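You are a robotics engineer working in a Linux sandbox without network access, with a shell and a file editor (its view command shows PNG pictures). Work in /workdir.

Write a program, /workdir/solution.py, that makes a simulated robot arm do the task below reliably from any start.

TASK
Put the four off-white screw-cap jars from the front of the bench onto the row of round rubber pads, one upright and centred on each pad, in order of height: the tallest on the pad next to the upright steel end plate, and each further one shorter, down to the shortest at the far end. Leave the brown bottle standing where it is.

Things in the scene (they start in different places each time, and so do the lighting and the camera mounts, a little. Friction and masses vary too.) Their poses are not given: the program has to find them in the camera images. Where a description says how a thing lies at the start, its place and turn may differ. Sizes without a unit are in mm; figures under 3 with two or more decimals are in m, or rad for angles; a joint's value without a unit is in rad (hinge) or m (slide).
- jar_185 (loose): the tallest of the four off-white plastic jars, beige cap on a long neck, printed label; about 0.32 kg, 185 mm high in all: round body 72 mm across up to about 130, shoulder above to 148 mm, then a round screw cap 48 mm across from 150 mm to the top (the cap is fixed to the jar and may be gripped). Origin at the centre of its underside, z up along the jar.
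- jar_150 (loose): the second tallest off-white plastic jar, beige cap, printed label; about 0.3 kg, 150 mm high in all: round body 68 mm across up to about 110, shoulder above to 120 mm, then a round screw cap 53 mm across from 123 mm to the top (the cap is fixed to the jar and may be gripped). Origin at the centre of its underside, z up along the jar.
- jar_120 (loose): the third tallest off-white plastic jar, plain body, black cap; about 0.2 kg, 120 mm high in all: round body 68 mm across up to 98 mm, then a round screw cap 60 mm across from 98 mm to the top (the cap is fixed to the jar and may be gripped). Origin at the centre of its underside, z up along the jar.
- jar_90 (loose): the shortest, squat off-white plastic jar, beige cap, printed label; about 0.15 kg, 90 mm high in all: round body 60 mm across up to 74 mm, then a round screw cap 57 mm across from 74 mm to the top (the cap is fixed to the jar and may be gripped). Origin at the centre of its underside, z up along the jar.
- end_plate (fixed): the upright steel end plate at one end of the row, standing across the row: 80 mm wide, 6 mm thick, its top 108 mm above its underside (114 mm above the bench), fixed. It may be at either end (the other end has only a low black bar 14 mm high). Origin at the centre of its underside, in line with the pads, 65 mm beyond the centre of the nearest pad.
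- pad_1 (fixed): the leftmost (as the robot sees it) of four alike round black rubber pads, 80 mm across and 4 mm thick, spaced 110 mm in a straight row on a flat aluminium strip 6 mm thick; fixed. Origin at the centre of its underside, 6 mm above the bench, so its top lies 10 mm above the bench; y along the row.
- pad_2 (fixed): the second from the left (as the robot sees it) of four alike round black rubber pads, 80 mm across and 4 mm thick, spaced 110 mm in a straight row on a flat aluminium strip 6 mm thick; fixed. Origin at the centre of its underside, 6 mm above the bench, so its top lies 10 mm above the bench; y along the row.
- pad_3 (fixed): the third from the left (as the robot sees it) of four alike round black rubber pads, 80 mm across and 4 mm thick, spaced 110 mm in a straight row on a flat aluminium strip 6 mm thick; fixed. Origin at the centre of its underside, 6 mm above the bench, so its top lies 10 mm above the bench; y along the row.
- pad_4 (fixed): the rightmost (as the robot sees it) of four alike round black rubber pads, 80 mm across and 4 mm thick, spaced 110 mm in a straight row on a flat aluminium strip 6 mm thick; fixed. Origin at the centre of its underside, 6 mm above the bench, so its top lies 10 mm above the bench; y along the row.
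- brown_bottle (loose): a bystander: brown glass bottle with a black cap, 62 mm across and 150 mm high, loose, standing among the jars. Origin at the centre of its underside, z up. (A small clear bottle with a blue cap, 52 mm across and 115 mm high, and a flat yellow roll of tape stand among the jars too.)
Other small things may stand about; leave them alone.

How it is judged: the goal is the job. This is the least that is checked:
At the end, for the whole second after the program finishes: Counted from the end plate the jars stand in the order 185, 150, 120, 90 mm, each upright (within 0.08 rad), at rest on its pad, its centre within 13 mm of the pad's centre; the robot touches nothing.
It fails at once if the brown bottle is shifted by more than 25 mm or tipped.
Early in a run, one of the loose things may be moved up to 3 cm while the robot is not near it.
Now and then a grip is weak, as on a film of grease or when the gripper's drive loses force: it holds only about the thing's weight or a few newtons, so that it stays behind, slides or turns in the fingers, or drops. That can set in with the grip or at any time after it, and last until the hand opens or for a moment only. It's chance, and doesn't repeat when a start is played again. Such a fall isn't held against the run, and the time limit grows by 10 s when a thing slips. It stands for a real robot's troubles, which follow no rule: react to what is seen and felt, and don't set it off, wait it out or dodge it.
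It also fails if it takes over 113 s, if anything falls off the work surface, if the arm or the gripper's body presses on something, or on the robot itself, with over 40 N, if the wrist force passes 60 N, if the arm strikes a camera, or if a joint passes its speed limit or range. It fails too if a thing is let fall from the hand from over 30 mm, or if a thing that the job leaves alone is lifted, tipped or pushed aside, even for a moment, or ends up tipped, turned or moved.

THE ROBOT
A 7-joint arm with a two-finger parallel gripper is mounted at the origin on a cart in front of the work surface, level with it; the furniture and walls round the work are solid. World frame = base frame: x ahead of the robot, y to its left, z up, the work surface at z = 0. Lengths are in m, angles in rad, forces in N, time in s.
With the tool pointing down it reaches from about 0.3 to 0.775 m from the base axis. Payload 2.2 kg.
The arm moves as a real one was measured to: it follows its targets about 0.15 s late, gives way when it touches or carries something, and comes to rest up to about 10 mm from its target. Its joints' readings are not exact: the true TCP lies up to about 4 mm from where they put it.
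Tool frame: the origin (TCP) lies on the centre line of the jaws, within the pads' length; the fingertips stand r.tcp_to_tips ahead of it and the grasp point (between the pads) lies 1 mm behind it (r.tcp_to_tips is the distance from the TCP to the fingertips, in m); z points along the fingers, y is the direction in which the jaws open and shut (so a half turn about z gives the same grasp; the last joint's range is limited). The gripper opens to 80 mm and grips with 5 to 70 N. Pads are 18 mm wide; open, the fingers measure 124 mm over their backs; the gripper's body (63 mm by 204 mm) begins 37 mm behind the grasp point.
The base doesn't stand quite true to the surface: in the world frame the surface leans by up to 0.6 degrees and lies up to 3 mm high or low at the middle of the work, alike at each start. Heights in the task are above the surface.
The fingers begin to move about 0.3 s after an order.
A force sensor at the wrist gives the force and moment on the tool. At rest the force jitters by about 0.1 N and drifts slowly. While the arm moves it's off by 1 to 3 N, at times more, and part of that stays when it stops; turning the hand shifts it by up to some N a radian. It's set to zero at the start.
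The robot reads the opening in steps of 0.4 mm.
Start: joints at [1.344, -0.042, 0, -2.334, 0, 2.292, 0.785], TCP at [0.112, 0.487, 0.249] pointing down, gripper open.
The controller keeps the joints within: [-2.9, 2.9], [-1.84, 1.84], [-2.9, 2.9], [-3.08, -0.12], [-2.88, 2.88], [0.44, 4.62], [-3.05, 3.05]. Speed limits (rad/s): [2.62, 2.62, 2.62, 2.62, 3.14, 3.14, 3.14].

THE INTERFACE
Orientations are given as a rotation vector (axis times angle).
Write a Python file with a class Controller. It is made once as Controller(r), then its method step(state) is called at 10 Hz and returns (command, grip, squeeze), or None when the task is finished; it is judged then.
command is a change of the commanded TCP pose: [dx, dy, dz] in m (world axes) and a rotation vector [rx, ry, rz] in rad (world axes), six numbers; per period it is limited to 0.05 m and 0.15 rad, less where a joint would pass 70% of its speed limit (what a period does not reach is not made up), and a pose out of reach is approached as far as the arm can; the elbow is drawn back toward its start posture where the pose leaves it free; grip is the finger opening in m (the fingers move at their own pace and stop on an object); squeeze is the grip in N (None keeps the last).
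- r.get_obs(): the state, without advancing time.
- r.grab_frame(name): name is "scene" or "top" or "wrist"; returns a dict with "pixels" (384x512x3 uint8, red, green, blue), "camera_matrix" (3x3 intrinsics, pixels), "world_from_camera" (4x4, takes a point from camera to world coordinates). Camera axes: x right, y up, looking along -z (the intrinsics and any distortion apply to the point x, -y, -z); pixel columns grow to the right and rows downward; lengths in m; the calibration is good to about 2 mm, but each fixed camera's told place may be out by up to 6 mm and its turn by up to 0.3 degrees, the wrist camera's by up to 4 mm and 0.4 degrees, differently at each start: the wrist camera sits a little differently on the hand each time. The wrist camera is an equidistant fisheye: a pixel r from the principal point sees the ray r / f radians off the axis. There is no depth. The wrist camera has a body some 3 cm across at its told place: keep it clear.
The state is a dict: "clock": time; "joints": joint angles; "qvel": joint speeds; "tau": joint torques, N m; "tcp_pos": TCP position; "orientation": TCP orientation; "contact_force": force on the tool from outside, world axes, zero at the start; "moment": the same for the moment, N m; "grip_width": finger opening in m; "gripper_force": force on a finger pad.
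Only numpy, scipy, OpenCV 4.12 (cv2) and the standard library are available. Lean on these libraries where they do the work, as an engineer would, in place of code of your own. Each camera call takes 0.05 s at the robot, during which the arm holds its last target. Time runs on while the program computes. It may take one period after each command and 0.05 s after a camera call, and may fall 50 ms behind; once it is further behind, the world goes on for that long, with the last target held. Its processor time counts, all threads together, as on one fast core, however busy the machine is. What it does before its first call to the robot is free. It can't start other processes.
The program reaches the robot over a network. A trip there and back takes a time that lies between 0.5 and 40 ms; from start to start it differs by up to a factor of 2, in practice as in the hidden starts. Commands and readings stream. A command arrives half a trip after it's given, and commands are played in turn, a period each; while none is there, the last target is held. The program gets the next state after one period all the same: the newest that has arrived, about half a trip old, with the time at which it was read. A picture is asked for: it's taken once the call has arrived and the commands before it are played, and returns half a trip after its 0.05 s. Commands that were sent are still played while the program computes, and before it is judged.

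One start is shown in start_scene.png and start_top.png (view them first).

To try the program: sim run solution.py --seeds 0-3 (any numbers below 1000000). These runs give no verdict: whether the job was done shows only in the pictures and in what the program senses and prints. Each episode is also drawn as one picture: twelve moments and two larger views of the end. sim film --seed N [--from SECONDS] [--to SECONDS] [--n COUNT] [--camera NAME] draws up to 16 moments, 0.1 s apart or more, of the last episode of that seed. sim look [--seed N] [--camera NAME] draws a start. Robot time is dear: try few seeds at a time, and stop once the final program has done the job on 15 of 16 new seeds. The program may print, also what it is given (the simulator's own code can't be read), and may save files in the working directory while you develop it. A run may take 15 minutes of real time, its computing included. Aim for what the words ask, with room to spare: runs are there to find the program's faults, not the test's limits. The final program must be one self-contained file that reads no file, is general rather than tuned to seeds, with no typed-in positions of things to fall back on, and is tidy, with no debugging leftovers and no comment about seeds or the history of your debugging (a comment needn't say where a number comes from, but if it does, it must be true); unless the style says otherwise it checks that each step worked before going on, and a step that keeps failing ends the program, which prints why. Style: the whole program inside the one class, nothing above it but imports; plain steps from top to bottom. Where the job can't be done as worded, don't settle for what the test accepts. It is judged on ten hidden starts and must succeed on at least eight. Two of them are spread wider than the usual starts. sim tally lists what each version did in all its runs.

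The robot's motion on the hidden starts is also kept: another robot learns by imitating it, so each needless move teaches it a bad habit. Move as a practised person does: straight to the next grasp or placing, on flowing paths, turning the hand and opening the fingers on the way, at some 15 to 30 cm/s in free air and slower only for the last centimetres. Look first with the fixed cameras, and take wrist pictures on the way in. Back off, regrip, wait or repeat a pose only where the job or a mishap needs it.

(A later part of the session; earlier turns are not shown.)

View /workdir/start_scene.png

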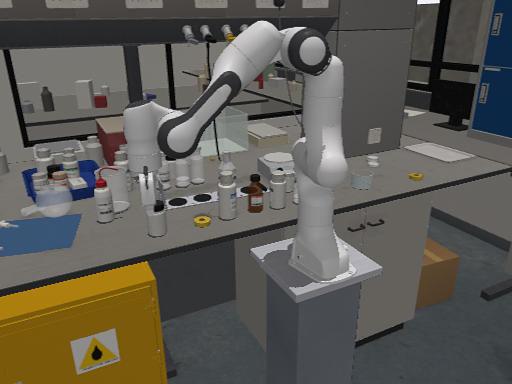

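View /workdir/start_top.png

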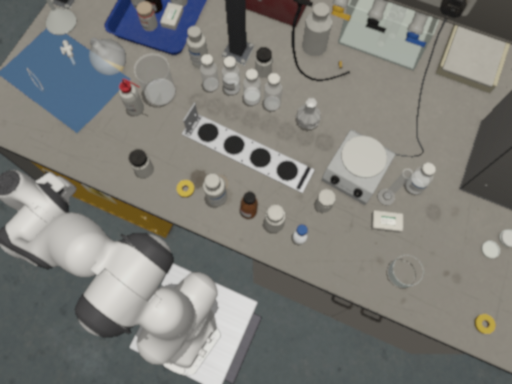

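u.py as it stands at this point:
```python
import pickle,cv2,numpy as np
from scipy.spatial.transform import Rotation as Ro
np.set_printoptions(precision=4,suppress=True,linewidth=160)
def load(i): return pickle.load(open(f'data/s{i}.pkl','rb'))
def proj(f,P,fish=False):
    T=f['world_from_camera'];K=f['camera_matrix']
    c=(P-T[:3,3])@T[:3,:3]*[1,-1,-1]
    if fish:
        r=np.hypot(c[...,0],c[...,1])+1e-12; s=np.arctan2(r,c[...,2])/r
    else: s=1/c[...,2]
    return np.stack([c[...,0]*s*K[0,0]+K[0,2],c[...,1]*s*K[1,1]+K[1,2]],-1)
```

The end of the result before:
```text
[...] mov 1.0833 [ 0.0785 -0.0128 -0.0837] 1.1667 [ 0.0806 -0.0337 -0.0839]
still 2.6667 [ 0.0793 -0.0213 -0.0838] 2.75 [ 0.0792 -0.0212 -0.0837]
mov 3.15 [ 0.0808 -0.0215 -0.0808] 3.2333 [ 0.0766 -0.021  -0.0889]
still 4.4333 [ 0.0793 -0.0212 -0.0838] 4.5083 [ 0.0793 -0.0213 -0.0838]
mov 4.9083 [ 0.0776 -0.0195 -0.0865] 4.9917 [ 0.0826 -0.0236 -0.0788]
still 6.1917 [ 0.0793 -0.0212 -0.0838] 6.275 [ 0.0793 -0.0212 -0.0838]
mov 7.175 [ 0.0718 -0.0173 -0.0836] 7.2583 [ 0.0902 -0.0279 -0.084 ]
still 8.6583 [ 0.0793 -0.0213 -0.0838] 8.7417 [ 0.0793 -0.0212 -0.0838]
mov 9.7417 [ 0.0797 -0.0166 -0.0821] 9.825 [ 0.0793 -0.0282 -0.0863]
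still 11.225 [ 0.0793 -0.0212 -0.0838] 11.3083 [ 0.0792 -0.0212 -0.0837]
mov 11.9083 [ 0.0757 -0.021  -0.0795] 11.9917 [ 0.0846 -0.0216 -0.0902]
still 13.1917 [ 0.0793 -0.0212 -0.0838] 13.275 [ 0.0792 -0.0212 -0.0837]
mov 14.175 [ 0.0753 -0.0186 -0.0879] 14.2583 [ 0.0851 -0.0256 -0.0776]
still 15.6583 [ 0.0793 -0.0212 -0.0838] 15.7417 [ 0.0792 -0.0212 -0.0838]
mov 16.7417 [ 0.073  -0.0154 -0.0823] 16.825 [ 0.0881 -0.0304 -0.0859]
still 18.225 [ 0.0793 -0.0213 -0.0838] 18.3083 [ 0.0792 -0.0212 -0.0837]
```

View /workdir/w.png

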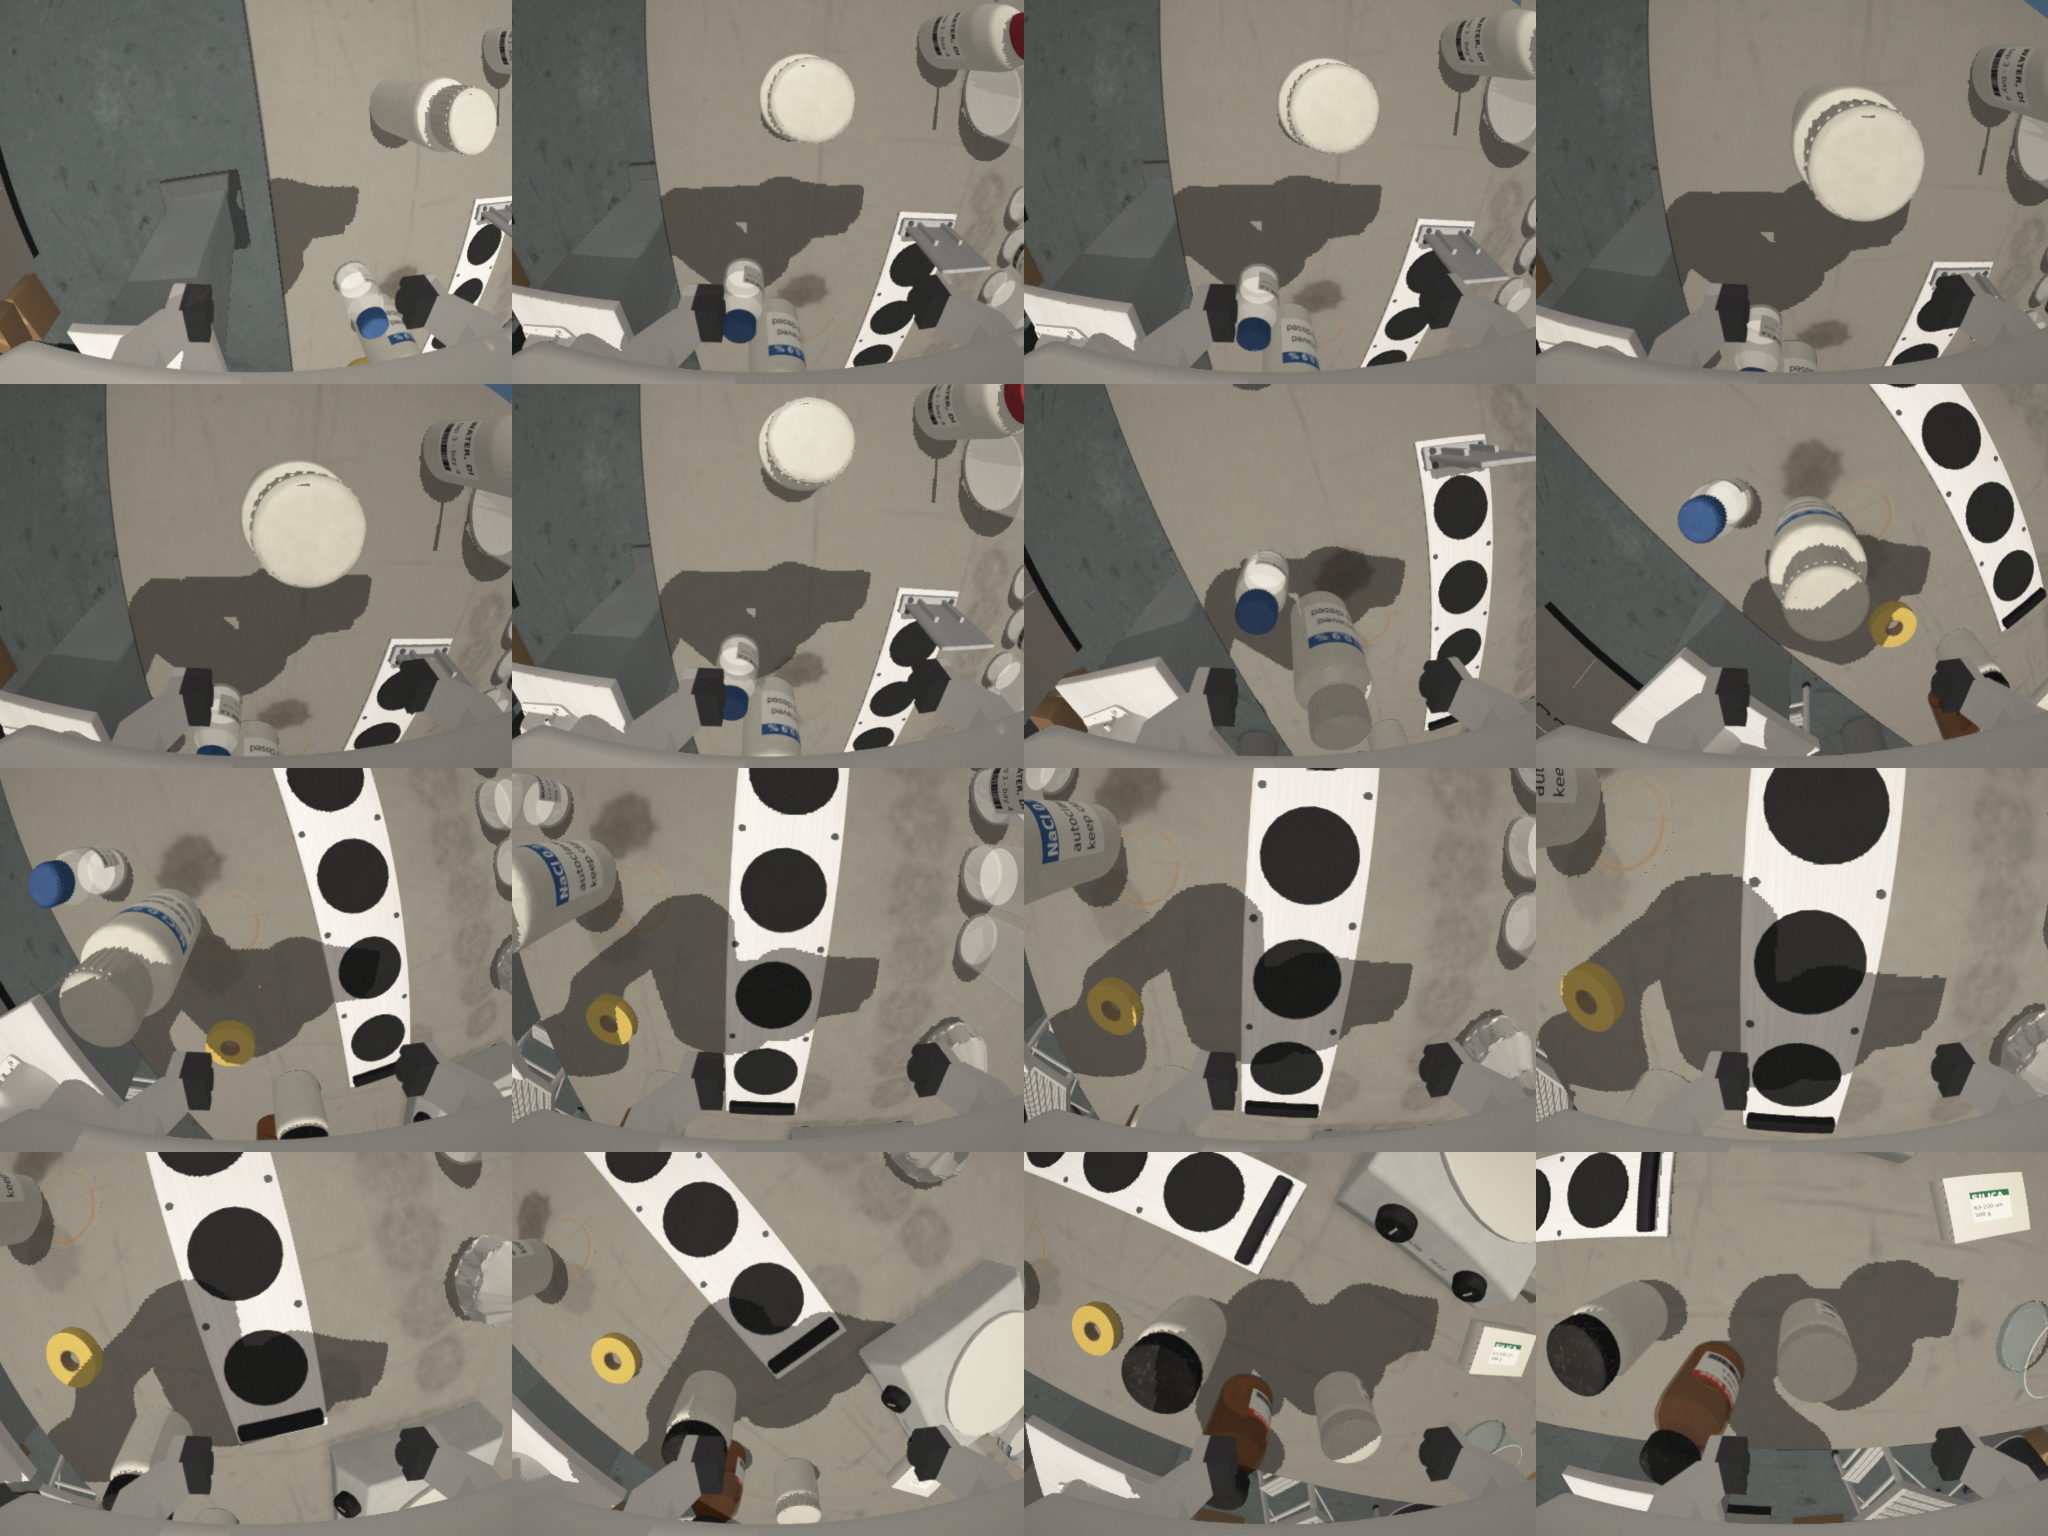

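```bash
cd /workdir; cat > per.py <<'E'
import itertools
import cv2
import numpy as np
from scipy import ndimage, optimize
from scipy.spatial.transform import Rotation

class P:
    # body radius, body top, shoulder top, cap radius, cap bottom, height
    SHAPES = {
        "jar_185": (0.036, 0.130, 0.148, 0.0240, 0.150, 0.185),
        "jar_150": (0.034, 0.110, 0.120, 0.0265, 0.123, 0.150),
        "jar_120": (0.034, 0.092, 0.098, 0.0300, 0.098, 0.120),
        "jar_90": (0.030, 0.070, 0.074, 0.0285, 0.074, 0.090),
        "brown bottle": (0.031, 0.095, 0.125, 0.0180, 0.130, 0.150),
        "clear bottle": (0.026, 0.075, 0.092, 0.0180, 0.095, 0.115),
        "tape": (0.032, 0.010, 0.010, 0.0320, 0.010, 0.020),
    }
    CELL=0.003
    def project(self, frame, points):
        pose, k = frame["world_from_camera"], frame["camera_matrix"]
        c = (points - pose[:3, 3]) @ pose[:3, :3] * [1, -1, -1]
        if frame.get("fisheye"):
            off = np.hypot(c[..., 0], c[..., 1]) + 1e-9
            scale = np.arctan2(off, c[..., 2]) / off
        else:
            scale = 1 / c[..., 2]
        return c[..., :2] * scale[..., None] * [k[0, 0], k[1, 1]] + k[:2, 2]
    def sample(self,image,uv):
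        uv=np.asarray(uv,np.float32)
        out=cv2.remap(image,uv.reshape(-1,uv.shape[-2],2),None,cv2.INTER_LINEAR)
        return out.reshape(uv.shape[:-1]+image.shape[2:])
    def plan_view(self,frame):
        self.grid=np.stack(np.meshgrid(np.arange(.24,.9,self.CELL),np.arange(-.72,.78,self.CELL),indexing='ij'),-1)
        v=self.sample(frame['pixels'].astype('f4'),self.project(frame,np.dstack([self.grid,0*self.grid[...,0]])))
        self.eye=frame['world_from_camera'][:3,3]
        return v/np.median(v[::4,::4].reshape(-1,3),0)
    def at(self,view,xy):
        return self.sample(view,((xy-self.grid[0,0])/self.CELL)[...,::-1])
    def drop(self,xy,z): return self.eye[:2]+(xy-self.eye[:2])*(1-z/self.eye[2])
    def discs(self,img,radius,floor):
        g=cv2.GaussianBlur(img,(0,0),.8)
        gx,gy=np.gradient(g); n=np.hypot(np.hypot(gx,gy),floor)
        a=np.arange(-16,17)*self.CELL; x,y=np.meshgrid(a,a,indexing='ij'); d=np.hypot(x,y)+1e-9
        ring=np.exp(-((d-radius)/self.CELL)**2); ring/=ring.sum()
        return -(cv2.filter2D(gx/n,-1,ring*x/d)+cv2.filter2D(gy/n,-1,ring*y/d))
    def peaks(self,score,least,n):
        idx=np.argwhere((score>=cv2.dilate(score,np.ones((15,15))))&(score>least))
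        idx=sorted(map(tuple,idx),key=lambda i:-score[i])[:n]
        return [(self.grid[i],score[i]) for i in idx]
    def find_row(self,view):
        grey=view.mean(2)
        s=self.discs(-grey,.04,.04)*(cv2.blur(grey,(9,9))<.7)
        best=(0,)
        off=(np.arange(4)-1.5)*.11
        ang=np.arange(-.8,.8,.008); ax=np.stack([-np.sin(ang),np.cos(ang)],-1)
        for p,_ in self.peaks(s,.5,6):
            for o in off:
                sc=self.at(s,p+ax[:,None]*(off-o)[:,None]).sum(1); i=sc.argmax()
                if sc[i]>best[0]: best=(sc[i],p-ax[i]*o,ax[i])
        sc,c,a=best; b=np.array([a[1],-a[0]])
        dark=[]
        for e in(-1,1):
            pr=self.at(grey,c+e*a*np.arange(.222,.242,.002)[:,None,None]+b*np.linspace(-.035,.035,15)[:,None])
            side=[self.at(grey,c+e*a*(np.arange(.222,.242,.002)+o)[:,None,None]+b*np.linspace(-.035,.035,15)[:,None]) for o in(-.014,.014)]
            dark.append((np.percentile(pr,35,axis=1).min(),np.percentile(pr/np.minimum(*side),35,axis=1).min()))
        self.rowc,self.rowa=c,a
        return sc,c,a,np.array(dark)
    def misfit(self,view,name,spot):
        body,body_top,sh,cap,cap_b,h=self.SHAPES[name]
        a=np.arange(-.066,.067,self.CELL,dtype='f4'); patch=np.stack(np.meshgrid(a,a,indexing='ij'),-1)
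        foot=self.drop(spot,h)
        rings=[(z,body,0) for z in np.linspace(0,body_top,10)]
        neck=cap-.003
        rings+=[(body_top+(sh-body_top)*np.sin(t),neck+(body-neck)*np.cos(t),min(1,t+.5)) for t in np.linspace(0,1.4,5)]
        rings+=[(z,cap,0) for z in np.linspace(cap_b,h,4)[:-1]]+[(h,cap,1)]
        lay=np.zeros(patch.shape[:2]+(5,),'f4'); lay[...,0]=1
        for z,r,up in rings:
            m=self.eye[2]/(self.eye[2]-z)
            d=patch+(spot-self.eye[:2]-(foot-self.eye[:2])*m).astype('f4'); n=np.linalg.norm(d,axis=-1,keepdims=True)+1e-9
            al=np.clip((r*m-n)/self.CELL+.5,0,1)
            o=np.ones_like(n)
            lay+=al*(np.concatenate([0*o,up*o,(1-up)*o,(1-up)*d/n],-1)-lay)
        lay=cv2.GaussianBlur(lay,(0,0),self.BL)
        rel=patch+spot-self.rowc
        strip=(abs(rel@self.rowa)<.265)&(abs(rel@[self.rowa[1],-self.rowa[0]])<.06)
        use=(np.linalg.norm(patch,axis=-1)<self.RW)&~(strip&(np.linalg.norm(patch,axis=-1)>.022))
        A=lay[use]
        sh=np.stack(np.meshgrid(*[np.arange(-.006,.0061,.0015)]*2),-1).reshape(-1,2)
        Y=self.at(view,spot+sh[:,None]+patch[use]).T
        co=np.linalg.pinv(A)@Y; res=Y-A@co
        i=(res**2).mean(0).argmin(); y=Y[:,i]; r=res[:,i]
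        for _ in range(4):
            w=1/np.sqrt(1+(r/.04)**2)
            c=np.linalg.lstsq(A*w[:,None],y*w,rcond=None)[0]; r=y-A@c
        self.dbg=(lay@c,self.at(view,spot+sh[i]+patch))
        return np.log1p((r/.04)**2).mean(),self.drop(spot+sh[i],h),c
    BL=1.3; RW=.055
E
cat > t1.py <<'E'
from u import *; from per import P
import time,sys
p=P(); rows=[]; tiles=[]
for i in range(40):
    f=load(i)['top']; t=time.time(); v=p.plan_view(f); sc,c,a,dk=p.find_row(v)
    g=v.mean(2)
    core=cv2.erode(v.min(2),cv2.getStructuringElement(cv2.MORPH_ELLIPSE,(11,11)))
    pk=p.peaks(p.discs(g,.028,.02)*(core>.95),.3,6)
    print(i,'%.2f'%sc,c,a,dk.ravel().round(2),' '.join('%.2f(%.2f,%.2f)'%(s,*q) for q,s in pk))
    im=np.clip(v[...,::-1]*150,0,255).astype('u1').copy()
    for k,(q,s) in enumerate(pk):
        m=[p.misfit(g,n,q)[0] for n in('jar_185','jar_150','jar_90')]
        print('    ',np.round(m,2),end='')
        cv2.putText(im,'%d%s'%(k,'TMS'[np.argmin(m)]),tuple((((q-p.grid[0,0])/.003)[::-1]+[10,0]).astype(int)),0,.45,(0,0,255),1)
    print('  %.2f'%(time.time()-t))
    rows.append(im[10:180,50:470])
cv2.imwrite('r.png',np.vstack([np.hstack(rows[i:i+4]) for i in range(0,40,4)]))
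E
python3 t1.py
```

View /workdir/r.png

```text
0 3.88 [0.6183 0.0863] [0.1038 0.9946] [0.42 0.29 0.74 0.99] 0.96(0.49,0.57) 0.96(0.47,-0.30) 0.90(0.48,0.22) 0.87(0.86,0.18) 0.85(0.84,0.34) 0.85(0.86,0.09)
     [0.71 0.53 0.51]     [1.3  0.93 0.49]     [0.61 0.67 0.88]     [2.53 2.4  2.08]     [1.02 0.93 0.83]     [2.02 1.9  1.86]  0.14
1 3.88 [0.5945 0.0834] [-0.0879  0.9961] [0.39 0.3  0.69 0.9 ] 0.97(0.53,-0.37) 0.94(0.53,-0.13) 0.88(0.50,0.20) 0.88(0.83,0.35) 0.87(0.86,0.19) 0.84(0.85,0.10)
     [1.55 1.09 0.64]     [1.13 0.6  0.67]     [0.93 1.27 1.44]     [1.54 1.43 1.2 ]     [2.02 1.94 1.42]     [1.15 1.07 1.04]  0.13
2 3.86 [0.6134 0.1238] [0.0799 0.9968] [0.36 0.31 0.58 0.99] 0.96(0.40,0.31) 0.96(0.42,-0.33) 0.88(0.86,0.09) 0.85(0.86,0.17) 0.85(0.85,-0.53) 0.81(0.85,0.35)
     [1.04 0.7  0.63]     [1.5  1.29 1.08]     [2.06 1.84 1.81]     [2.32 2.28 2.24]     [0.94 0.88 1.  ]     [1.01 0.95 0.85]  0.13
3 3.77 [0.6566 0.078 ] [-0.016   0.9999] [0.8  0.67 0.4  0.34] 0.96(0.48,-0.10) 0.95(0.47,-0.26) 0.87(0.86,0.17) 0.83(0.83,0.34) 0.83(0.86,0.09) 0.82(0.84,-0.54)
     [1.32 0.86 0.17]     [0.94 0.24 0.64]     [1.55 1.37 1.12]     [0.58 0.52 0.49]     [0.83 0.79 0.73]     [0.92 1.   1.1 ]  0.13
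4 3.78 [0.6487 0.0833] [0.0959 0.9954] [0.62 0.53 0.36 0.3 ] 0.97(0.36,-0.42) 0.96(0.50,0.46) 0.79(0.85,0.18) 0.77(0.83,-0.54) 0.76(0.61,0.25) 0.75(0.77,-0.52)
     [1.37 1.07 0.15]     [0.65 0.32 0.67]     [1.28 1.2  0.96]     [0.85 0.79 1.09]     [0.3  0.89 1.21]     [1.48 1.34 1.18]  0.13
5 3.87 [0.6491 0.1022] [0.048  0.9988] [0.64 0.63 0.37 0.31] 0.96(0.53,-0.05) 0.96(0.46,-0.42) 0.91(0.58,0.37) 0.78(0.86,0.18) 0.77(0.78,-0.52) 0.75(0.84,-0.54)
     [1.43 1.05 0.32]     [1.03 0.45 0.84]     [0.18 0.64 1.13]     [1.78 1.71 1.61]     [1.74 1.57 1.51]     [0.85 0.83 1.15]  0.13
6 3.88 [0.5717 0.152 ] [0.024  0.9997] [0.56 0.41 0.63 0.9 ] 0.97(0.47,0.18) 0.96(0.44,-0.48) 0.81(0.85,-0.54) 0.78(0.86,0.18) 0.76(0.79,-0.52) 0.73(0.86,0.09)
     [2.06 1.52 1.02]     [1.02 0.41 0.6 ]     [0.9  0.88 1.01]     [1.53 1.32 0.98]     [1.43 1.3  1.28]     [0.84 0.86 0.85]  0.13
7 3.91 [0.6062 0.0987] [0.056  0.9984] [0.43 0.3  0.51 0.91] 0.97(0.45,0.37) 0.97(0.47,-0.20) 0.84(0.85,-0.54) 0.83(0.87,0.18) 0.79(0.79,-0.52) 0.67(0.59,0.21)
     [1.38 1.   0.21]     [0.96 0.35 0.76]     [1.01 1.   1.16]     [2.02 1.8  1.41]     [1.82 1.58 1.51]     [1.56 1.28 0.65]  0.12
8 3.89 [0.6512 0.0753] [-0.056   0.9984] [0.43 0.32 0.59 0.93] 0.97(0.47,-0.39) 0.91(0.49,0.16) 0.82(0.86,0.18) 0.81(0.60,-0.17) 0.80(0.84,-0.54) 0.79(0.78,-0.52)
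     [1.35 0.91 0.25]     [0.66 1.03 1.4 ]     [2.1  2.01 1.68]     [1.29 0.5  0.96]     [0.83 0.82 1.04]     [1.54 1.42 1.32]  0.12
9 3.89 [0.6779 0.0819] [-0.056   0.9984] [0.7  0.56 0.42 0.33] 0.98(0.53,-0.11) 0.97(0.49,0.19) 0.94(0.61,0.46) 0.84(0.85,-0.54) 0.81(0.86,0.17) 0.79(0.79,-0.52)
     [1.59 0.95 0.25]     [1.38 1.   1.06]     [1.06 1.33 1.65]     [1.07 0.99 1.1 ]     [1.79 1.72 1.39]     [1.52 1.37 1.29]  0.12
10 3.87 [0.6254 0.1478] [0.0799 0.9968] [0.83 0.75 0.48 0.39] 0.95(0.51,-0.07) 0.95(0.42,-0.43) 0.88(0.84,0.35) 0.87(0.52,0.17) 0.86(0.86,0.09) 0.83(0.84,-0.53)
     [1.33 0.87 0.28]     [0.88 0.45 0.67]     [1.07 0.99 0.83]     [0.42 0.79 1.06]     [1.16 1.07 0.87]     [0.92 0.95 1.  ]  0.11
11 3.88 [0.5497 0.2063] [0.0959 0.9954] [0.71 0.78 0.24 0.28] 0.96(0.42,-0.39) 0.96(0.39,0.32) 0.92(0.85,0.18) 0.89(0.85,0.09) 0.89(0.83,0.34) 0.86(0.60,-0.21)
     [1.24 1.06 0.58]     [1.67 1.3  1.38]     [1.9  1.81 1.21]     [1.38 1.25 0.88]     [0.9  0.81 0.5 ]     [1.2  1.27 1.41]  0.12
12 3.89 [0.538  0.1269] [0.0719 0.9974] [0.74 0.59 0.39 0.31] 0.98(0.45,0.20) 0.97(0.61,-0.25) 0.89(0.39,-0.33) 0.84(0.86,0.18) 0.84(0.84,-0.53) 0.82(0.86,0.10)
     [2.18 1.42 0.7 ]     [1.82 1.39 1.6 ]     [0.61 0.71 1.02]     [1.73 1.74 1.48]     [0.97 0.95 1.22]     [1.01 1.03 1.01]  0.11
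13 3.88 [0.6119 0.0921] [0.056  0.9984] [0.56 0.38 0.81 0.96] 0.96(0.56,-0.35) 0.96(0.49,-0.16) 0.90(0.50,0.17) 0.87(0.84,0.35) 0.87(0.86,0.09) 0.85(0.85,-0.54)
     [1.43 0.78 0.2 ]     [0.79 0.3  0.57]     [0.73 0.94 1.23]     [0.64 0.6  0.47]     [1.12 1.05 0.91]     [0.89 0.91 1.02]  0.12
14 3.89 [0.6496 0.1058] [-0.0799  0.9968] [0.39 0.3  0.73 0.98] 0.96(0.45,-0.44) 0.96(0.37,0.35) 0.89(0.85,0.10) 0.88(0.83,0.35) 0.87(0.86,0.19) 0.85(0.78,-0.51)
     [1.43 1.15 0.66]     [0.58 0.36 0.76]     [0.9  0.83 0.66]     [0.69 0.62 0.44]     [1.73 1.53 1.13]     [1.74 1.52 1.39]  0.12
15 3.86 [0.5755 0.0444] [0.0879 0.9961] [0.56 0.42 0.69 0.97] 0.97(0.47,0.19) 0.96(0.43,-0.35) 0.84(0.47,-0.21) 0.79(0.84,-0.53) 0.75(0.86,0.19) 0.75(0.78,-0.51)
     [1.16 0.72 1.13]     [1.41 1.03 0.35]     [0.66 1.1  1.17]     [0.83 0.8  1.08]     [1.78 1.68 1.45]     [1.44 1.38 1.29]  0.12
16 3.87 [0.5598 0.199 ] [0.032  0.9995] [0.41 0.31 0.58 0.84] 0.97(0.44,-0.46) 0.95(0.47,0.12) 0.92(0.59,-0.13) 0.83(0.86,0.17) 0.80(0.84,-0.54) 0.78(0.78,-0.52)
     [1.62 0.97 0.24]     [1.16 0.48 0.82]     [0.68 0.79 1.17]     [1.72 1.52 1.18]     [0.88 0.86 1.13]     [1.59 1.42 1.31]  0.12
17 3.88 [0.6468 0.085 ] [0.032  0.9995] [0.75 0.59 0.47 0.36] 0.97(0.52,0.18) 0.97(0.44,-0.43) 0.87(0.86,0.18) 0.84(0.83,0.35) 0.83(0.83,-0.54) 0.83(0.85,0.09)
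     [1.42 1.07 0.48]     [1.13 0.58 0.65]     [1.56 1.4  0.89]     [0.79 0.67 0.66]     [0.98 0.99 1.26]     [0.77 0.77 0.8 ]  0.12
18 3.85 [0.6492 0.1312] [0.0879 0.9961] [0.67 0.57 0.33 0.28] 0.96(0.46,-0.23) 0.95(0.40,0.33) 0.87(0.86,0.10) 0.87(0.86,0.19) 0.85(0.84,0.35) 0.84(0.84,-0.53)
     [1.32 0.82 0.19]     [0.74 0.37 0.68]     [1.29 1.25 1.19]     [2.21 2.08 1.64]     [0.9  0.8  0.78]     [0.97 0.98 1.1 ]  0.12
19 3.89 [0.5975 0.0906] [0.0879 0.9961] [0.42 0.3  0.7  0.96] 0.96(0.47,-0.34) 0.96(0.48,0.27) 0.89(0.47,-0.17) 0.86(0.86,0.10) 0.84(0.84,0.35) 0.83(0.85,-0.52)
     [0.86 0.43 0.77]     [1.1  0.81 0.22]     [0.31 0.81 0.94]     [0.91 0.89 0.79]     [0.68 0.65 0.56]     [0.97 0.99 1.11]  0.12
20 3.87 [0.5687 0.186 ] [-0.008  1.   ] [0.24 0.29 1.19 0.99] 0.84(0.83,0.34) 0.82(0.63,-0.13) 0.82(0.47,0.41) 0.81(0.84,-0.55) 0.79(0.86,0.17) 0.79(0.65,0.60)
     [2.14 2.05 1.82]     [1.05 1.04 1.08]     [1.59 1.36 1.19]     [0.86 0.88 1.01]     [2.62 2.48 2.05]     [1.82 1.72 1.53]  0.12
21 3.86 [0.6104 0.1298] [0.0799 0.9968] [0.49 0.37 0.68 0.95] 0.96(0.47,0.09) 0.96(0.53,0.58) 0.85(0.85,0.35) 0.82(0.85,-0.53) 0.81(0.53,-0.14) 0.80(0.86,0.18)
     [1.46 1.3  0.62]     [0.53 0.29 0.78]     [1.43 1.38 1.46]     [1.03 1.03 1.12]     [0.69 0.94 1.07]     [2.37 2.23 2.16]  0.12
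22 3.88 [0.584 0.156] [-0.024   0.9997] [0.66 0.68 0.34 0.28] 0.96(0.46,0.29) 0.96(0.43,-0.40) 0.93(0.63,-0.17) 0.82(0.86,0.18) 0.80(0.84,-0.54) 0.73(0.78,-0.52)
     [1.34 1.06 0.41]     [0.82 0.3  0.71]     [0.53 1.02 1.4 ]     [2.16 2.07 1.79]     [0.82 0.79 1.09]     [1.62 1.48 1.4 ]  0.12
23 3.89 [0.5352 0.2005] [0.0799 0.9968] [0.35 0.31 0.67 0.94] 0.98(0.44,0.17) 0.91(0.49,-0.48) 0.90(0.86,0.17) 0.88(0.86,0.09) 0.87(0.84,0.34) 0.86(0.42,0.25)
     [2.17 1.71 0.94]     [1.14 0.88 1.11]     [2.67 2.42 1.84]     [2.08 1.94 1.58]     [1.02 0.87 0.71]     [2.27 2.11 1.73]  0.12
24 3.89 [0.663 0.12 ] [-0.  1.] [0.6  0.52 0.34 0.29] 0.96(0.47,0.41) 0.96(0.52,0.19) 0.89(0.55,0.02) 0.77(0.85,0.19) 0.74(0.77,-0.51) 0.74(0.83,-0.52)
     [0.79 0.48 0.69]     [1.5  1.16 0.45]     [0.62 0.63 0.89]     [1.3  1.17 0.96]     [1.72 1.55 1.49]     [0.81 0.77 1.07]  0.12
25 3.72 [0.665 0.072] [0.024  0.9997] [0.75 0.67 0.41 0.47] 0.95(0.39,-0.24) 0.92(0.85,0.18) 0.89(0.83,0.34) 0.89(0.56,-0.01) 0.88(0.85,0.09) 0.87(0.61,0.12)
     [1.75 1.46 1.12]     [1.64 1.47 0.91]     [1.08 0.99 0.8 ]     [0.76 0.69 0.98]     [1.01 0.98 0.7 ]     [1.19 0.8  0.73]  0.11
26 3.88 [0.6156 0.1081] [-0.04    0.9992] [0.5  0.36 0.61 0.95] 0.96(0.52,0.19) 0.94(0.43,0.45) 0.86(0.85,0.09) 0.85(0.83,-0.53) 0.84(0.83,0.35) 0.82(0.86,0.18)
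     [1.61 1.35 0.61]     [0.4  0.67 0.97]     [1.02 0.99 0.92]     [0.9  0.91 1.03]     [0.85 0.81 0.72]     [1.79 1.56 1.34]  0.11
27 3.88 [0.6487 0.1441] [0.032  0.9995] [0.7  0.73 0.35 0.3 ] 0.97(0.51,-0.36) 0.93(0.56,0.10) 0.87(0.84,0.34) 0.86(0.86,0.18) 0.86(0.58,-0.11) 0.82(0.85,-0.54)
     [1.53 0.93 0.35]     [1.1  0.57 0.8 ]     [1.53 1.43 1.48]     [2.6  2.2  1.87]     [0.72 1.   1.15]     [0.97 1.   1.11]  0.11
28 3.88 [0.6637 0.0953] [0.0959 0.9954] [0.71 0.6  0.41 0.32] 0.97(0.56,-0.06) 0.97(0.53,-0.38) 0.94(0.61,0.45) 0.85(0.85,-0.53) 0.85(0.86,0.19) 0.84(0.84,0.35)
     [1.69 1.08 0.36]     [1.46 1.   1.15]     [0.41 0.64 0.86]     [1.03 0.99 1.14]     [1.97 1.88 1.33]     [1.24 1.15 0.99]  0.11
29 3.89 [0.6186 0.1319] [0.04   0.9992] [0.83 0.64 0.35 0.28] 0.96(0.51,0.16) 0.95(0.49,-0.26) 0.86(0.52,-0.13) 0.86(0.85,0.10) 0.86(0.83,0.35) 0.85(0.85,0.18)
     [1.3  0.92 0.3 ]     [0.7  0.17 0.65]     [0.29 0.74 0.98]     [0.71 0.63 0.5 ]     [0.64 0.59 0.45]     [1.48 1.2  0.8 ]  0.11
30 3.87 [0.5859 0.104 ] [-0.016   0.9999] [0.77 0.89 0.41 0.37] 0.96(0.42,-0.16) 0.91(0.42,-0.39) 0.89(0.83,0.34) 0.86(0.46,0.20) 0.85(0.85,0.17) 0.84(0.85,0.09)
     [1.77 1.54 1.13]     [0.91 0.52 0.65]     [1.82 1.74 1.67]     [1.01 1.2  1.29]     [2.35 2.25 1.73]     [1.28 1.18 1.06]  0.12
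31 3.89 [0.588 0.186] [-0.  1.] [0.67 0.65 0.4  0.33] 0.97(0.57,-0.34) 0.97(0.46,0.08) 0.93(0.56,-0.13) 0.83(0.86,-0.54) 0.80(0.87,0.18) 0.80(0.79,-0.52)
     [1.21 0.65 0.7 ]     [1.61 1.27 0.68]     [0.82 0.81 1.01]     [1.15 1.1  1.27]     [2.74 2.71 2.19]     [1.67 1.54 1.45]  0.12
32 3.89 [0.6462 0.095 ] [0.032  0.9995] [0.37 0.28 0.51 0.91] 0.97(0.40,0.48) 0.95(0.56,-0.37) 0.78(0.84,-0.53) 0.78(0.78,-0.51) 0.72(0.85,-0.04) 0.71(0.86,0.19)
     [1.28 0.95 0.16]     [1.53 1.08 1.57]     [0.88 0.84 1.09]     [1.61 1.54 1.47]     [1.54 1.57 1.72]     [1.56 1.57 1.57]  0.12
33 3.89 [0.5561 0.1352] [0.048  0.9988] [0.36 0.28 0.71 0.96] 0.97(0.48,-0.44) 0.95(0.49,0.40) 0.87(0.52,-0.22) 0.86(0.84,0.34) 0.81(0.84,-0.54) 0.76(0.85,0.17)
     [1.41 1.18 0.47]     [1.46 1.11 1.49]     [0.53 0.77 0.95]     [1.37 1.32 1.3 ]     [0.89 0.85 1.12]     [2.06 1.99 1.96]  0.12
34 3.87 [0.5767 0.0869] [-0.032   0.9995] [0.8  0.71 0.51 0.4 ] 0.97(0.45,-0.07) 0.96(0.40,-0.33) 0.96(0.60,0.56) 0.83(0.86,0.17) 0.81(0.84,-0.54) 0.74(0.78,-0.52)
     [1.45 0.94 0.41]     [0.99 0.48 0.63]     [0.92 1.19 1.61]     [1.98 1.78 1.44]     [0.86 0.85 1.16]     [1.65 1.48 1.4 ]  0.12
35 3.84 [0.6704 0.0922] [-0.0799  0.9968] [0.54 0.4  0.6  0.97] 0.96(0.54,-0.25) 0.96(0.53,0.57) 0.89(0.47,-0.30) 0.85(0.86,0.18) 0.81(0.84,-0.54) 0.81(0.86,0.09)
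     [1.33 0.97 0.43]     [0.7  0.53 0.66]     [0.92 1.3  1.48]     [2.12 1.99 1.63]     [0.92 0.91 1.07]     [1.37 1.35 1.37]  0.11
36 3.88 [0.646 0.108] [0.024  0.9997] [0.69 0.61 0.4  0.34] 0.96(0.44,0.35) 0.96(0.50,-0.08) 0.83(0.86,0.18) 0.79(0.78,-0.52) 0.79(0.84,-0.54) 0.72(0.57,0.17)
     [1.21 0.9  0.25]     [1.19 0.49 0.53]     [1.53 1.31 0.93]     [1.53 1.37 1.19]     [0.86 0.85 1.14]     [0.52 0.84 1.01]  0.11
37 3.89 [0.6322 0.122 ] [-0.04    0.9992] [0.4  0.28 0.52 1.01] 0.97(0.52,0.02) 0.96(0.48,-0.45) 0.85(0.85,-0.53) 0.83(0.86,0.18) 0.82(0.57,0.35) 0.81(0.86,0.10)
     [1.42 0.96 0.25]     [0.95 0.39 0.86]     [0.96 0.97 1.1 ]     [2.22 2.14 1.87]     [0.56 0.77 1.08]     [1.6  1.59 1.61]  0.11
38 3.88 [0.6887 0.085 ] [-0.024   0.9997] [0.66 0.76 0.41 0.34] 0.96(0.45,-0.38) 0.96(0.60,0.05) 0.91(0.41,0.41) 0.83(0.85,-0.53) 0.80(0.87,0.19) 0.78(0.79,-0.52)
     [1.18 0.51 0.85]     [1.46 1.15 0.31]     [0.53 0.69 0.97]     [1.04 0.93 1.  ]     [2.15 2.08 1.83]     [1.76 1.67 1.45]  0.11
39 3.89 [0.6114 0.1261] [0.04   0.9992] [0.71 0.58 0.37 0.3 ] 0.96(0.52,0.42) 0.95(0.52,-0.19) 0.90(0.60,-0.33) 0.81(0.86,0.09) 0.81(0.84,0.34) 0.81(0.86,0.18)
     [1.24 0.88 0.35]     [0.89 0.35 0.85]     [1.09 1.4  1.64]     [1.18 1.15 1.12]     [0.75 0.74 0.69]     [1.83 1.77 1.59]  0.12
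```

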